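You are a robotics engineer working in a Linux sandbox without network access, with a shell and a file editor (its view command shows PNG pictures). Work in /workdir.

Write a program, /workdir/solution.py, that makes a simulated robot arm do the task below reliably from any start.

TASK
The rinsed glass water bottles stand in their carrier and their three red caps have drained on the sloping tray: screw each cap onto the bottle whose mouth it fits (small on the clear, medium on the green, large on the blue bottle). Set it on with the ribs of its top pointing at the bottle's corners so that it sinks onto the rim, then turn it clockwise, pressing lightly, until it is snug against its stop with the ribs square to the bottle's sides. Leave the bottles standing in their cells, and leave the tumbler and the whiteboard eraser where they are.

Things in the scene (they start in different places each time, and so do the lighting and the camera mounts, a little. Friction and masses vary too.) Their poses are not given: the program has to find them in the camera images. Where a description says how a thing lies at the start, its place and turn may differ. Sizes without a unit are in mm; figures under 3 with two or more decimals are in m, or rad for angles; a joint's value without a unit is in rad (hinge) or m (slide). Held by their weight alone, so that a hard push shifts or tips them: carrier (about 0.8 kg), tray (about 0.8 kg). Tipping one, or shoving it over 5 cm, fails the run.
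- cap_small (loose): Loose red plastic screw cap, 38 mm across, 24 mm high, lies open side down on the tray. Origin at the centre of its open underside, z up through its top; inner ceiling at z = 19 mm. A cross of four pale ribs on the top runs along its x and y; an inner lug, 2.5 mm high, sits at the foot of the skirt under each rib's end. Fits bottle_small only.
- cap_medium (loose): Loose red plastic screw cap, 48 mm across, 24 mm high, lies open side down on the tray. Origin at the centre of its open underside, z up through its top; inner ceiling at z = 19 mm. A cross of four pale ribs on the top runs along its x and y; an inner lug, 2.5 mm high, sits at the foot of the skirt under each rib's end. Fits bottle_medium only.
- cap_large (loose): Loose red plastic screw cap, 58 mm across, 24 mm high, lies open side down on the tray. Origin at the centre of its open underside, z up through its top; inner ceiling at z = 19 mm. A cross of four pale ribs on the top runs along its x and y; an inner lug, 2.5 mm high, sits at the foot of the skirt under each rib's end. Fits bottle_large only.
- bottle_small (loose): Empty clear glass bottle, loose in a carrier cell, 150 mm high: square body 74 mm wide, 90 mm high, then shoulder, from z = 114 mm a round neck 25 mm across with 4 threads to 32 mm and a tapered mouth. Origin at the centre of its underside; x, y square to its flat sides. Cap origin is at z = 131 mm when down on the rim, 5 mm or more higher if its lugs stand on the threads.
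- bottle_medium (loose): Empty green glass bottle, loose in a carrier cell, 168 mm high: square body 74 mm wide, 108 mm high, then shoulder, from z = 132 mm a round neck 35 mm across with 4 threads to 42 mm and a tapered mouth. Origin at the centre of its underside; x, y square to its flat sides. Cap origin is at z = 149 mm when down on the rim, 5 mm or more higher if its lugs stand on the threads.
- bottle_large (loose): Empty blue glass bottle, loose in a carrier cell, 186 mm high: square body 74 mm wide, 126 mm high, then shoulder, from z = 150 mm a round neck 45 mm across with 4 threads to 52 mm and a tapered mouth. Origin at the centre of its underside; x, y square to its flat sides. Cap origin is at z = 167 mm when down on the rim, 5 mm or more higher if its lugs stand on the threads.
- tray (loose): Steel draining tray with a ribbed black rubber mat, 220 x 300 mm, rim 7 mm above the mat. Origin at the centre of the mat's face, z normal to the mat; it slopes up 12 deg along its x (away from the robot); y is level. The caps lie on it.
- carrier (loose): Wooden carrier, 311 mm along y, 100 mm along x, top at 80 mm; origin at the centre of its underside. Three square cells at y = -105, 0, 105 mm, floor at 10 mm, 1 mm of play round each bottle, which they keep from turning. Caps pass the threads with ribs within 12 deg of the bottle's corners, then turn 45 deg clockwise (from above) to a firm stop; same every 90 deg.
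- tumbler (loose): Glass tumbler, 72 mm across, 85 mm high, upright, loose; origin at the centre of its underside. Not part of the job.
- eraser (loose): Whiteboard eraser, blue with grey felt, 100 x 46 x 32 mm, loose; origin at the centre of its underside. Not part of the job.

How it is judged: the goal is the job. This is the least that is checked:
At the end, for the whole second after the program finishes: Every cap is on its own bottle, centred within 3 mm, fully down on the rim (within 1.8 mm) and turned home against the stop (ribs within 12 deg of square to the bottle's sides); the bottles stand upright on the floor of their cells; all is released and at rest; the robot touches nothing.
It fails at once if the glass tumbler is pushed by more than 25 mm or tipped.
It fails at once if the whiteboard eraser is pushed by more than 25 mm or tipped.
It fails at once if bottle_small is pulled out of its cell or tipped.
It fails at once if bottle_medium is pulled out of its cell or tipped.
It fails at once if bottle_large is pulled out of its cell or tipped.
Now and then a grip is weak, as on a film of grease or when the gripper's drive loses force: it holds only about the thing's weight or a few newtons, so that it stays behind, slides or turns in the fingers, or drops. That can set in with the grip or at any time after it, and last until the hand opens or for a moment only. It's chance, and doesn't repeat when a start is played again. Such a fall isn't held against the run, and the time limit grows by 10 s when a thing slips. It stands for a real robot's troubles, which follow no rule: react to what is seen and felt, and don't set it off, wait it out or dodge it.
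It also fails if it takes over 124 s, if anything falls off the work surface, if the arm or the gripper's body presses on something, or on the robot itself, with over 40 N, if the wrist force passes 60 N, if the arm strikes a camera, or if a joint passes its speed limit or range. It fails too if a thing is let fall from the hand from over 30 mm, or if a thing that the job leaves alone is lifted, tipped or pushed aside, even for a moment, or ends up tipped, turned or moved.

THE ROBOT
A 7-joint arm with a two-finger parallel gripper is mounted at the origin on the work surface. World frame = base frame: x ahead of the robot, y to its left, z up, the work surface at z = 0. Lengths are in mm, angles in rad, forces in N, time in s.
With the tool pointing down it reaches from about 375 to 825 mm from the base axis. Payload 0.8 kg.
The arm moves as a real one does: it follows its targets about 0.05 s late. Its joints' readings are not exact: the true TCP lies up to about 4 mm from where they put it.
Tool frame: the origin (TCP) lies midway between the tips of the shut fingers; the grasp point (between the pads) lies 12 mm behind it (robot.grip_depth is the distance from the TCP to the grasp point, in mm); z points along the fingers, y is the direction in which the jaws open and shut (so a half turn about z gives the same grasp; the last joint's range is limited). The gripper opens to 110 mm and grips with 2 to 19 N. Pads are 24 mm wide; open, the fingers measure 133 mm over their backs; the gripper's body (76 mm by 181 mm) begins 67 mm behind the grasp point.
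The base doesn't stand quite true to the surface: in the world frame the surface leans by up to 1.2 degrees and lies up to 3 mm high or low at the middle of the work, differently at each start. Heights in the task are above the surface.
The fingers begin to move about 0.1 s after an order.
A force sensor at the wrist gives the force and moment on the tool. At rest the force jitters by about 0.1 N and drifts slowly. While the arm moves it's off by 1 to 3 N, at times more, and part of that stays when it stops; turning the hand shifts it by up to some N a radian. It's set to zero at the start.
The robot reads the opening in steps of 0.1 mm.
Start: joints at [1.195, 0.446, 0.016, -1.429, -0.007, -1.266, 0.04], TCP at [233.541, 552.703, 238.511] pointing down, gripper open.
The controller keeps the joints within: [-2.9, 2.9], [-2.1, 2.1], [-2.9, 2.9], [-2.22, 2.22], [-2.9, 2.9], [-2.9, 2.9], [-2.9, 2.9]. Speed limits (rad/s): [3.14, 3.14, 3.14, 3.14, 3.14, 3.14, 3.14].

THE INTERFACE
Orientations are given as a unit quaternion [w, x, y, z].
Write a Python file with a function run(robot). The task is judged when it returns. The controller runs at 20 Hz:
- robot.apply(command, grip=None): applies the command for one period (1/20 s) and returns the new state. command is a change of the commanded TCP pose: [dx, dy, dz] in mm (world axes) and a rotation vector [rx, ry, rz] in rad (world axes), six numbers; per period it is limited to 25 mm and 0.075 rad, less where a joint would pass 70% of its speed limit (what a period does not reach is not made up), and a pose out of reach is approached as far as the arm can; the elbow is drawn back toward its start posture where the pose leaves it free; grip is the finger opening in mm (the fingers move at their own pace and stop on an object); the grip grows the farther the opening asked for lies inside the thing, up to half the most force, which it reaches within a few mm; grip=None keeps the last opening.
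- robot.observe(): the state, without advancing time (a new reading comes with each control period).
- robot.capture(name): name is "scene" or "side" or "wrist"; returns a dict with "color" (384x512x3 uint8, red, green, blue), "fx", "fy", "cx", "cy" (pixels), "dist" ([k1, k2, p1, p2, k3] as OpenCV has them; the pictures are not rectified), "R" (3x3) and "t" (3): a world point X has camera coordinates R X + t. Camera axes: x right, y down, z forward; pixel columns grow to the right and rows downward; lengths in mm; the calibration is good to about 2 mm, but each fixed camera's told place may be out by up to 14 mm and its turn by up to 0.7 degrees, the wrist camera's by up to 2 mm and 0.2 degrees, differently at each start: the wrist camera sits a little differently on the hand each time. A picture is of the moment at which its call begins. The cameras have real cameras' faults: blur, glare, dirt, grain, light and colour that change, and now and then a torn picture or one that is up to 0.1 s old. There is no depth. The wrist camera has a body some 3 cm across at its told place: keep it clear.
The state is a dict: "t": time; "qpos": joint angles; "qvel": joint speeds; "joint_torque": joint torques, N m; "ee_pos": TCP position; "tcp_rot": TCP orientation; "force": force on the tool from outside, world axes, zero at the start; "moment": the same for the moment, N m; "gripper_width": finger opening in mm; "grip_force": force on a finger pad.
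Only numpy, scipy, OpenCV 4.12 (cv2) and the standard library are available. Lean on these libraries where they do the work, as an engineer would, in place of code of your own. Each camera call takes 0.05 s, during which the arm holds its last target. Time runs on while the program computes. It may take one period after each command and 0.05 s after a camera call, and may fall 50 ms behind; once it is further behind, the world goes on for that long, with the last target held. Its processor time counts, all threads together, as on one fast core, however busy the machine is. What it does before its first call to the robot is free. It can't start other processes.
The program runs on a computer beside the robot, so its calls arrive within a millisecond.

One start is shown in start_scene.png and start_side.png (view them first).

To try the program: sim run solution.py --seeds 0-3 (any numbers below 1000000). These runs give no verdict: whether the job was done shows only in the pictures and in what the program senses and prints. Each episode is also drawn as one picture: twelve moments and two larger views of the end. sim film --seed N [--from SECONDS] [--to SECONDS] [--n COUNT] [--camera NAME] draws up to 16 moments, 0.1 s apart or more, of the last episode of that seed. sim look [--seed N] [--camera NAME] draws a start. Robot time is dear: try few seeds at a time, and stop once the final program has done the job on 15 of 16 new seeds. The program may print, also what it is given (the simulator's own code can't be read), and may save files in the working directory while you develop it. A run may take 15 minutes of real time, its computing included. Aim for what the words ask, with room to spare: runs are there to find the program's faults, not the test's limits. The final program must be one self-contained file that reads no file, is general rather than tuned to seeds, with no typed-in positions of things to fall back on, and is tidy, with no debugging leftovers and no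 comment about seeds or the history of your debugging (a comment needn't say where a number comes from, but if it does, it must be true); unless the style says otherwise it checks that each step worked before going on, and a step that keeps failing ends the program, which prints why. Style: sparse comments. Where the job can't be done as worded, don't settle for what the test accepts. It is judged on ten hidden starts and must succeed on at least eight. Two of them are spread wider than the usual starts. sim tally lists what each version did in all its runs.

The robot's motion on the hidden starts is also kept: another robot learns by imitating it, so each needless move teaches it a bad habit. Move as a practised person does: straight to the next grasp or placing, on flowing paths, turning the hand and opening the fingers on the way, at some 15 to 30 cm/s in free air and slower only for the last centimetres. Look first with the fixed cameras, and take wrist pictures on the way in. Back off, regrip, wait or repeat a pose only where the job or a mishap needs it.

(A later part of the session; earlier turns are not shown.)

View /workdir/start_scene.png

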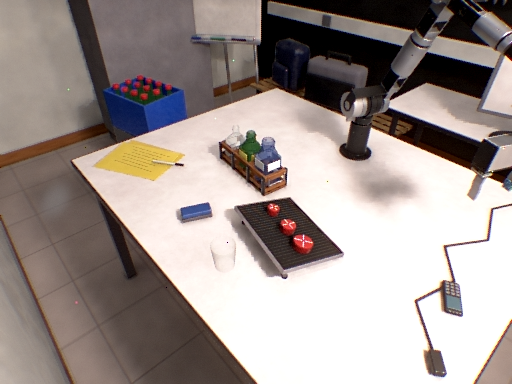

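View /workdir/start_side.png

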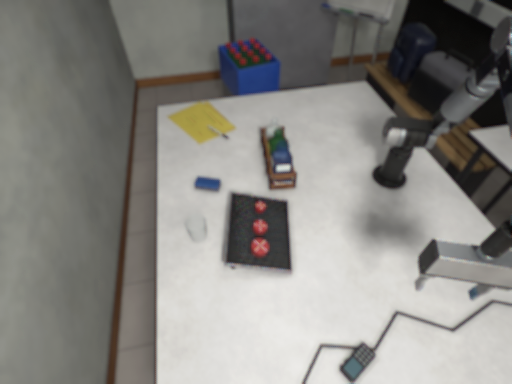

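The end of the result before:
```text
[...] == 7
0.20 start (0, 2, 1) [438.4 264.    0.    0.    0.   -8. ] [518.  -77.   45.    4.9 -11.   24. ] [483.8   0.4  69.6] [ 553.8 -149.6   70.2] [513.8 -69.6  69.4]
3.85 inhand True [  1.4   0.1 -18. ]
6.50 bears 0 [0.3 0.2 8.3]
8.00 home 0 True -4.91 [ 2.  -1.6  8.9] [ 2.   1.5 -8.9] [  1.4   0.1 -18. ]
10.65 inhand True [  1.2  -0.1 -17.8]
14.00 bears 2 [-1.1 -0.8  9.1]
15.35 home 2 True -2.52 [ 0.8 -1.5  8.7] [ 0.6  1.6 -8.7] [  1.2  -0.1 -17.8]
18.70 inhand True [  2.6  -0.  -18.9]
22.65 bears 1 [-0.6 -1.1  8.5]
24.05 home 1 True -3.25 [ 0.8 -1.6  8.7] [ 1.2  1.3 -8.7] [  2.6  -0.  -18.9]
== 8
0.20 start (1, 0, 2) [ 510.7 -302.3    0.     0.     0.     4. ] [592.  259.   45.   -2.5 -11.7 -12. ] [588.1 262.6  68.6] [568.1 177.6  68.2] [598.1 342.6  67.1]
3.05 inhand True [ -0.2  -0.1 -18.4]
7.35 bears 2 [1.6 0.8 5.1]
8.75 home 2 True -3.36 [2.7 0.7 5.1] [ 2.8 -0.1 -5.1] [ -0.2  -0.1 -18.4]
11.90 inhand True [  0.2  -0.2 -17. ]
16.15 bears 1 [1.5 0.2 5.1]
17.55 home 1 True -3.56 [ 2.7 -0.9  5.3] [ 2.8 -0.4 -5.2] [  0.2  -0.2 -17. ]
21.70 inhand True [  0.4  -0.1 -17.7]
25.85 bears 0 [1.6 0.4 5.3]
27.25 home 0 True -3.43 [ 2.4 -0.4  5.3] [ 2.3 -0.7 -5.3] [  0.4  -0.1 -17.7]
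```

```bash
cd /workdir; p(){ echo "== $1"; awk -v a=$2 -v b=$3 '$1>a && $1<b' d/s$1.txt | grep -E ' (down|turn) ' | cut -c1-120; }; p 2 5.2 7.5; p 2 26.3 27.7;  p 5 28.5 30.3; p 7 12.8 14.3; p 1 5.7 8.2
```

View /workdir/pics/film_14_2.png

```text
== 2
5.25 down [ 0.2  2.1 28.2] [ 0.4  0.7  0.9 -4.4 -0.9  4.7] 9.50
5.30 down [ 0.3  2.  26.7] [-0.2  0.4 -0.1  2.8  5.7  7.2] 9.50
5.35 down [ 0.4  1.8 25.3] [  0.    0.3   0.1   6.3 -11.9  -6.2] 9.50
5.40 down [ 0.4  1.7 23.7] [-0.4  1.   0.5 -3.1 -5.6 -2.2] 9.50
5.45 down [ 0.4  1.5 22.2] [ -0.3  -0.    0.4  -7.9  -8.8 -11.8] 9.50
5.50 down [ 0.4  1.5 20.6] [-0.9  0.1  0.4 -5.  -3.5  4.3] 9.50
5.55 down [ 0.3  1.4 19.1] [ -0.5   0.3   0.6  -7.5 -15.1   0.6] 9.50
5.60 down [ 0.4  1.2 17.6] [ -0.1   0.7   1.1 -62.7 -40.7   0.3] 9.50
5.65 down [ 0.4  0.9 16.2] [  -0.6   -0.6    1.8 -257.4   88.2   -8.2] 9.50
5.70 down [ 0.2  0.4 15.1] [  -0.2   -1.2    2.1 -294.9   90.5   -2. ] 9.50
5.75 down [ 0.2 -0.  14.6] [  -0.4   -1.9    3.4 -373.8  126.5    2.9] 9.50
5.80 down [ 0.4  0.1 14.2] [   0.    -1.     1.1 -233.1   30.8    0.2] 9.50
5.85 down [ 0.5  0.4 13.5] [  -0.6   -1.4    2.1 -240.7   57.9    0.7] 9.50
5.90 down [ 0.3  0.4 12.6] [  -0.3   -1.8    2.1 -311.7  124.7  -16. ] 9.50
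5.95 down [ 0.2  0.4 11.8] [   0.4   -1.6   -0.1 -345.5 -128.1    1.5] 9.50
6.00 down [ 0.2  0.3 11.3] [   0.3   -1.4    0.9 -288.5  -93.7    6. ] 9.50
6.05 down [ 0.4  0.3 10.5] [  -0.2   -1.1    1.6 -321.   -71.2    3.4] 9.50
6.10 down [0.3 0.3 9.6] [   0.4   -1.1    0.5 -277.9 -119.7   -7. ] 9.50
6.15 down [0.2 0.3 9. ] [   0.4   -0.9    0.9 -308.4  -94.2  -11.9] 9.50
6.20 down [0.3 0.3 8.3] [   0.7   -0.9    1.  -299.7 -103.    -1.2] 9.50
6.25 down [0.2 0.3 7.5] [  -0.8   -1.5    3.  -258.9  141.4    7. ] 9.50
6.30 down [-0.1  0.5  6.9] [  -1.    -0.5    4.  -175.   291.5  -23.8] 9.50
6.35 down [-0.1  0.6  6.7] [  -1.3   -0.3    4.  -214.7  298.2  -22.9] 9.50
6.40 down [-0.   0.5  6.8] [  -1.3   -0.8    3.1 -218.7  239.1  -11.9] 9.50
6.45 turn 44.15 [-0.   0.5  6.9] [  -0.3   -0.9    2.8 -230.7  147.3   11.6] 9.50
6.50 turn 42.78 [-0.   0.5  6.9] [  -0.3   -1.2    2.1 -215.7   75.3    5.6] 9.50
6.55 turn 40.72 [-0.   0.5  6.9] [   0.4   -1.     1.4 -225.1   76.6   -0. ] 9.50
6.60 turn 38.14 [-0.   0.6  6.9] [  -0.5   -2.5    0.5 -320.8   37.1   19.5] 9.50
6.65 turn 37.56 [0.  0.5 7. ] [  -0.8   -1.4    0.1 -228.3   67.4   -4.1] 9.50
6.70 turn 36.99 [0.1 0.4 6.9] [  -0.5   -0.2    1.4 -215.4  172.6    8.8] 9.50
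6.75 turn 36.42 [-0.   0.5  6.6] [  -0.4   -0.1    2.8 -196.9  228.    10.8] 9.50
6.80 turn 35.16 [-0.1  0.5  6.4] [  -0.1   -0.1    2.8 -209.   260.7   13.6] 9.50
6.85 turn 33.21 [-0.1  0.6  6.3] [  -0.6   -0.5    2.9 -229.4  237.9   16. ] 9.50
6.90 turn 30.63 [-0.1  0.2  6.4] [  -0.5   -1.8    1.4 -379.7   45.5   44.1] 9.50
6.95 turn 28.05 [-0.4 -0.4  6.4] [  -0.8   -1.6    1.6 -413.9  218.4  166.9] 9.50
7.00 turn 25.48 [-0.5 -1.1  6.2] [   1.9   -2.5   -0.2 -231.5 -128.9  131. ] 9.49
7.05 turn 22.90 [-0.7 -0.   5.8] [   0.4    2.4    1.4  186.9 -152.   137.5] 9.50
7.10 turn 20.32 [-0.7  0.5  5.3] [   1.8    0.8    2.7   -8.  -299.4    8.4] 9.50
7.15 turn 17.74 [-0.7  0.6  5. ] [   3.9    0.6    3.8   63.5 -495.2   43.9] 9.50
7.20 turn 15.16 [-0.7  0.8  4.8] [   3.1    0.7    3.1  112.3 -550.8  143.2] 9.50
7.25 turn 12.58 [-0.5  0.9  4.7] [   1.6    0.3    3.9   53.2 -352.9  212.6] 9.50
7.30 turn 10.01 [-0.3  1.1  4.4] [   2.1    0.8    3.5   93.7 -330.4  208.7] 9.50
7.35 turn 7.43 [-0.2  1.2  4.2] [   0.8    1.2    1.8   76.7 -405.   200.2] 9.50
7.40 turn 5.30 [-0.1  1.2  4.1] [   1.8    0.7    2.1   43.8 -390.1  207.2] 9.50
== 2
26.35 down [ 0.   1.3 19.9] [ 0.2  0.  -0.6  6.  -4.4  0.7] 9.50
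26.40 down [ 0.   1.3 18.4] [ 0.1  0.2 -0.3 -5.4 -3.2 -9.7] 9.50
26.45 down [-0.   1.3 16.9] [ 0.1 -0.2 -0.4  4.6  7.6 -6.9] 9.50
26.50 down [-0.   1.3 15.4] [-0.   0.3 -0.1  5.3 -3.5  1.7] 9.50
26.55 down [ 0.   1.2 13.9] [  0.4  -0.6  -0.2 -76.9 -63.2  -7.6] 9.50
26.60 down [ 0.2  0.9 12.6] [   0.4   -0.7    0.3 -171.8  -76.5   -2.5] 9.50
26.65 down [ 0.2  0.7 11.3] [   0.4   -0.8    0.6 -132.2  -73.5    6.8] 9.50
26.70 down [0.2 0.8 9.9] [  0.3  -0.2  -0.7 -87.8 -72.    5.5] 9.50
26.75 down [0.  1.  8.4] [  0.6  -0.9  -0.  -91.5 -89.2 -12.2] 9.50
26.80 down [-0.1  1.1  7.2] [   0.3   -0.7    0.6 -103.7  -71.1   -8.7] 9.50
26.85 down [-0.   1.1  6.5] [   0.2   -1.    -0.1 -146.2   -1.8    3.7] 9.50
26.90 down [-0.1  0.8  5.7] [   0.2   -1.4   -0.3 -236.4   -7.3    5. ] 9.50
26.95 down [-0.2  0.8  4.9] [  -0.1   -1.3   -0.2 -194.6   -6.7    2.6] 9.50
27.00 down [-0.3  0.8  4.3] [  -0.5   -0.6   -0.4 -178.1    0.6   -2. ] 9.50
27.05 down [-0.2  0.7  3.7] [   0.3   -0.8   -0.3 -195.9  -26.8   -5.5] 9.50
27.10 down [-0.1  0.7  3.2] [   0.3   -0.8   -0.3 -206.4  -32.2    5.5] 9.50
27.15 down [-0.1  0.7  2.7] [   0.3   -1.1   -0.3 -225.3  -19.9    3. ] 9.50
27.20 down [-0.1  0.7  2.2] [   0.4   -1.3   -0.5 -241.8  -28.4    2.5] 9.50
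27.25 down [-0.   0.7  1.6] [   0.5   -1.1   -0.5 -234.   -25.9    1.4] 9.50
27.30 down [-0.   0.7  1.1] [   0.3   -1.1   -0.1 -227.3  -12.5    1.2] 9.50
27.35 down [0.  0.7 0.5] [  -0.    -1.    -0.3 -212.8  -19.1  -14.4] 9.50
27.40 down [ 0.1  0.7 -0. ] [  -0.    -0.8    1.4 -196.6  -42.7   -4.6] 9.50
27.45 down [ 0.4  0.6 -0.2] [  -0.1   -0.9    2.  -173.1  -29.7    4.1] 9.50
27.50 down [ 0.6  0.6 -0.3] [  -0.4   -0.5    4.9 -103.   107.9    0.4] 9.50
27.55 down [ 0.7  0.5 -0.3] [ -1.   -0.2   6.5 -27.4 186.5   0.1] 9.50
27.60 turn 44.22 [ 0.8  0.5 -0.3] [ -0.6  -1.    6.6 -83.3 102.2   4. ] 9.50
27.65 turn 42.85 [ 0.8  0.5 -0.3] [  -0.7   -1.2    6.3 -123.1   36.7    4. ] 9.50
== 5
28.71 down [-1.8  1.  27.8] [ 0.   0.1 -0.2 -0.  -7.  -6.1] 9.50
28.76 down [-1.5  0.9 26.9] [ -0.6   0.5   0.3   2.1 -21.7  -6.8] 9.50
28.81 down [-1.4  0.7 25.5] [ -0.1   0.4   0.5 -14.1 -20.1  10.5] 9.50
28.86 down [-1.4  0.6 23.9] [  0.6   0.3  -0.  -15.5  -7.7  -2.1] 9.50
28.91 down [-1.5  0.5 22.2] [ 0.6 -0.1 -0.2 -9.4 -4.5  6.9] 9.50
28.96 down [-1.6  0.4 20.5] [ 0.4 -0.  -0.1 -6.5 -4.1 13.6] 9.50
29.01 down [-1.5  0.3 19. ] [   1.2    0.2    0.2 -103.6  -60.9    5.8] 9.50
29.06 down [-1.3  0.  17.7] [   1.5   -0.5    0.  -160.4 -111.1   17. ] 9.50
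29.11 down [-1.1 -0.2 16.3] [   1.2   -0.9    0.5 -222.  -151.7   -3.2] 9.50
29.16 down [-0.8 -0.4 14.9] [   0.8   -0.8    1.1 -259.6 -185.6   -0.6] 9.50
29.21 down [-0.7 -0.5 13.5] [   2.1   -1.1    1.7 -285.2 -203.9   -2. ] 9.50
29.26 down [-0.9 -0.6 12.1] [   1.2   -0.7    1.4 -303.  -166.1    0.3] 9.50
29.31 down [-1.  -0.7 11.5] [   0.1   -1.3    3.4 -400.9   33.6   -4.2] 9.50
29.36 down [-0.9 -0.3 10.4] [   0.4   -0.2   -0.1 -105.   -99.6   -6.7] 9.50
29.41 down [-1.1 -0.5  9.6] [   1.4   -1.2    0.2 -227.7 -171.8   11.6] 9.50
29.46 down [-1.  -0.4  8.7] [   1.2   -0.7    1.6 -314.  -164.4    1.1] 9.50
29.51 down [-0.8 -0.4  8.2] [   1.9   -0.5    2.9 -389.4 -214.     4. ] 9.50
29.56 down [-0.7 -0.4  8.2] [   2.    -1.4    2.9 -396.8 -212.4   -0.9] 9.50
29.61 down [-0.7 -0.4  8.2] [   1.6   -1.5    2.9 -386.2 -192.7   -5.7] 9.50
29.66 turn 43.93 [-0.7 -0.4  8.2] [   1.5   -1.2    3.1 -404.2 -193.5   24.7] 9.50
29.71 turn 42.55 [-0.7 -0.6  8. ] [   1.2    0.2    5.4 -184.9 -214.4   28.2] 9.50
29.76 turn 40.49 [-1.  -0.7  7.7] [   1.2    0.6    6.1 -158.6 -205.4   29.5] 9.50
29.81 turn 37.91 [-1.6 -1.1  6.9] [   0.    -0.5   -0.9 -202.7 -125.1    2.3] 9.50
29.86 turn 35.33 [-2.1 -1.5  5.7] [   1.5   -0.2    0.1  -11.6 -209.2    4.9] 9.50
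29.91 turn 34.76 [-2.6 -1.6  4.6] [   1.5    0.2    1.7   61.9 -262.8    5.6] 9.50
29.96 turn 33.50 [-2.8 -1.6  3.8] [   4.     0.9    0.2   76.2 -433.7    5.8] 9.50
30.01 turn 31.55 [-2.6 -1.5  3.7] [   2.8    0.2    1.5  -32.5 -318.3    9.1] 9.50
30.06 turn 28.97 [-2.1 -1.4  3.6] [   2.7   -0.6    1.6  -52.1 -355.6   95.7] 9.50
30.11 turn 26.40 [-1.4 -1.8  3.6] [   3.     0.3    2.3 -257.7 -472.9  224.9] 9.50
30.16 turn 23.82 [-0.7 -2.2  3.6] [   3.6   -0.9    0.5 -154.  -455.4  439.1] 9.50
== 7
13.10 down [-1.8 -0.2 27.3] [ -0.2  -0.3   0.7   0.7 -22.2  -3.7] 9.50
13.15 down [-1.7  0.1 26.4] [-0.5  0.2  0.1  2.   3.6 10.1] 9.50
13.20 down [-1.7  0.1 25. ] [-0.  -0.4 -0.5  8.9  8.5 -0.6] 9.50
13.25 down [-1.9  0.  23.3] [ 0.1  0.4 -0.3  1.9 10.7  1. ] 9.50
13.30 down [-1.7 -0.1 21.8] [   1.4   -0.8    0.9  -95.9 -210.5    1.9] 9.50
13.35 down [-1.2 -0.3 20.7] [   1.6   -1.1    1.1  -76.9 -216.9    8.1] 9.50
13.40 down [-1.1 -0.3 19.1] [   0.5   -0.8   -0.2    4.5 -215.1    0.6] 9.50
13.45 down [-1.2 -0.3 17.3] [   1.8   -0.2    0.2   29.6 -227.3    7. ] 9.50
13.50 down [-1.4 -0.3 15.6] [   0.9   -0.2    0.7  -63.8 -260.7  -17.2] 9.50
13.55 down [-1.2 -0.8 14.3] [  -0.    -2.2    2.7 -289.   -79.8  -11.8] 9.50
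13.60 down [-1.4 -1.1 13.2] [  -0.3   -1.8    3.7 -292.6    1.   -25.1] 9.50
13.65 down [-1.4 -1.1 12.9] [   0.    -1.5    3.1 -212.4 -152.3  -17.3] 9.50
13.70 down [-1.3 -0.9 12.8] [   1.2   -0.5    0.8  -51.1 -286.3    5.2] 9.50
13.75 down [-1.5 -0.7 12.3] [   1.2   -0.8    0.1  -65.3 -201.5   -4.2] 9.50
13.80 down [-1.6 -0.7 11. ] [   1.5   -0.5    0.4  -51.7 -230.3    2.2] 9.50
13.85 down [-1.6 -0.8  9.5] [   1.    -0.3    2.   -59.2 -263.8  -11.6] 9.50
13.90 down [-0.9 -0.8  9.1] [   2.2    0.1    5.8    4.  -433.3   19.4] 9.50
13.95 down [-1.  -0.8  9. ] [   1.9    0.3    6.3   47.5 -416.1   10.7] 9.50
14.00 down [-1.1 -0.8  9.1] [   2.2    0.5    6.4   85.2 -421.4   -3.2] 9.50
14.05 turn 44.59 [-1.2 -0.9  9.1] [   2.2    0.4    7.2  113.9 -452.9   30.3] 9.50
14.10 turn 43.22 [-1.4 -0.8  9. ] [   2.2    0.9    7.2  109.4 -443.9   30.7] 9.50
14.15 turn 41.15 [-1.4 -0.9  8.8] [   1.9    0.7    7.1   68.5 -419.5   32.8] 9.50
14.20 turn 38.58 [-1.3 -1.   8.7] [   1.8    0.6    6.6   85.  -480.    32.6] 9.50
14.25 turn 36.00 [-1.2 -1.   8.7] [   1.9   -0.1    5.4   93.9 -469.    31.8] 9.50
== 1
6.00 down [-0.2  0.5 27.8] [-0.1 -0.7  1.2 -2.7 -6.5 -3.6] 9.50
6.05 down [ 0.2  0.2 27. ] [  0.9  -0.5   0.7  -4.9 -13.1  -1.8] 5.31
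6.10 down [ 0.1  0.  25.5] [  0.2   0.4   0.  -12.6   8.5  -5. ] 1.41
6.15 down [ 0.  -0.1 23.8] [  0.6   0.5  -0.5  -0.9 -23.3   4.4] 9.65
6.20 down [ 0.1 -0.2 22.2] [  0.3   0.6   0.5 -10.  -83.4  -1.8] 9.50
6.25 down [ 0.3 -0.2 20.8] [   1.     0.8    0.6    3.  -161.7    5.8] 9.50
6.30 down [ 0.4 -0.2 19.3] [   1.2    0.2   -0.4   15.8 -178.9   -0.3] 9.50
6.35 down [ 0.4 -0.2 17.7] [   0.6    0.2   -0.4   14.6 -167.7   -5.2] 9.50
6.40 down [ 0.3 -0.2 16.1] [  0.6   0.9   1.3  -4.3 -81.7  -5. ] 9.50
6.45 down [ 0.3 -0.1 14.6] [   1.5    0.4   -0.3   65.2 -194.8   11.3] 9.50
6.50 down [ 0.3 -0.1 13.1] [   1.4   -0.    -0.4   44.7 -180.9  -15.2] 9.50
6.55 down [ 0.3 -0.1 11.5] [   1.     1.     0.4   37.5 -164.3   -4.3] 9.50
6.60 down [ 0.7 -0.  10.6] [  0.4   0.4   7.3   5.5 -20.8  10.4] 9.52
6.65 down [ 1.4  0.1 10.5] [ 0.5 -0.   7.8 -1.4 -0.8  5.1] 9.52
6.70 down [ 1.6  0.1 10.4] [-0.1 -0.2  9.7 -4.9 48.1  8.2] 9.52
6.75 turn 44.09 [ 1.8  0.1 10.3] [  0.4   0.1  11.1 -25.5  65.1   9. ] 9.52
6.80 turn 42.71 [ 1.9  0.1 10.3] [   0.7    0.6    9.3    7.3 -138.7   18.1] 9.52
6.85 turn 40.65 [ 2.   0.1 10.3] [   1.3    0.6    9.6   -7.1 -173.3   27.4] 9.52
6.90 turn 38.07 [ 1.9  0.2 10.3] [   2.1    0.     8.4   -7.1 -330.4    7. ] 9.51
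6.95 turn 35.49 [ 1.6  0.  10.5] [   0.9    0.7    7.1   12.5 -410.2    9.7] 9.51
7.00 turn 32.91 [ 1.2 -0.2 10.6] [   1.9    0.3    6.1   78.5 -420.1   -1.9] 9.51
7.05 turn 30.34 [ 0.9 -0.4 10.6] [   3.3    1.     6.2  131.4 -453.5    7.4] 9.51
7.10 turn 27.76 [ 0.8 -0.4 10.7] [   1.7    1.4    6.5  119.7 -417.2   14.9] 9.51
7.15 turn 25.18 [ 0.8 -0.4 10.6] [   1.5    2.4    6.5  100.3 -354.5    3.3] 9.51
7.20 turn 22.60 [ 0.9 -0.4 10.6] [   1.     1.2    5.3   62.1 -343.9   -1.2] 9.51
7.25 turn 20.02 [ 0.9 -0.4 10.6] [   1.8    0.     5.5   31.9 -338.3   -4.6] 9.51
7.30 turn 17.44 [ 1.  -0.4 10.7] [   1.6   -0.9    5.2   11.5 -329.    19.3] 9.51
7.35 turn 14.87 [ 1.  -0.5 10.7] [   0.3   -0.1    6.    21.3 -325.3    2.2] 9.51
7.40 turn 12.29 [ 1.1 -0.6 10.7] [   1.4   -0.5    5.4   23.5 -331.5    2.2] 9.51
7.45 turn 9.71 [ 1.1 -0.6 10.7] [   2.2    0.6    6.1   16.2 -360.7    3.4] 9.51
7.50 turn 7.14 [ 1.1 -0.7 10.7] [   1.9   -0.1    5.4   29.8 -388.1    9. ] 9.51
7.55 turn 5.06 [ 1.2 -0.7 10.7] [   1.2   -0.3    4.2   23.1 -368.4   13.8] 9.51
7.60 turn 3.39 [ 1.3 -0.8 10.6] [   1.6    0.5    3.9   10.3 -363.2   13.7] 9.51
7.65 turn 2.05 [ 1.3 -0.8 10.6] [   1.4   -0.2    4.3    8.2 -369.    -0.8] 9.51
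7.70 turn 0.96 [ 1.4 -0.8 10.6] [   1.5   -0.     4.3   -4.8 -362.2    8.7] 9.51
7.75 turn 0.09 [ 1.4 -0.8 10.6] [   1.5   -0.4    4.4  -12.1 -383.2    3.3] 9.51
7.80 turn -0.62 [ 1.4 -0.9 10.6] [   1.7    0.2    4.3   -8.  -448.8   19.9] 9.50
7.85 turn -1.30 [ 1.4 -0.9 10.7] [   1.7    0.9    1.2  -26.8 -501.5   72.5] 9.50
7.90 turn -1.99 [ 1.4 -0.9 10.7] [   2.1    0.5    0.    27.  -492.5   75. ] 9.50
7.95 turn -2.68 [ 1.6 -1.1 10.8] [   2.6    0.4    0.4  -24.8 -452.4  109.5] 9.50
8.00 turn -3.37 [ 1.8 -1.  10.7] [   1.4   -0.     0.7 -142.9 -383.2  146.8] 9.50
8.05 turn -4.05 [ 2.1 -0.7 10.8] [   1.2    0.6   -0.6 -116.9 -368.4  139.5] 9.50
8.10 turn -4.74 [ 2.4 -0.4 10.8] [   0.9   -0.5    0.  -261.8 -326.5  170.6] 9.50
```

```text
The path /workdir/pics/film_14_2.png does not exist. Please provide a valid path.
```

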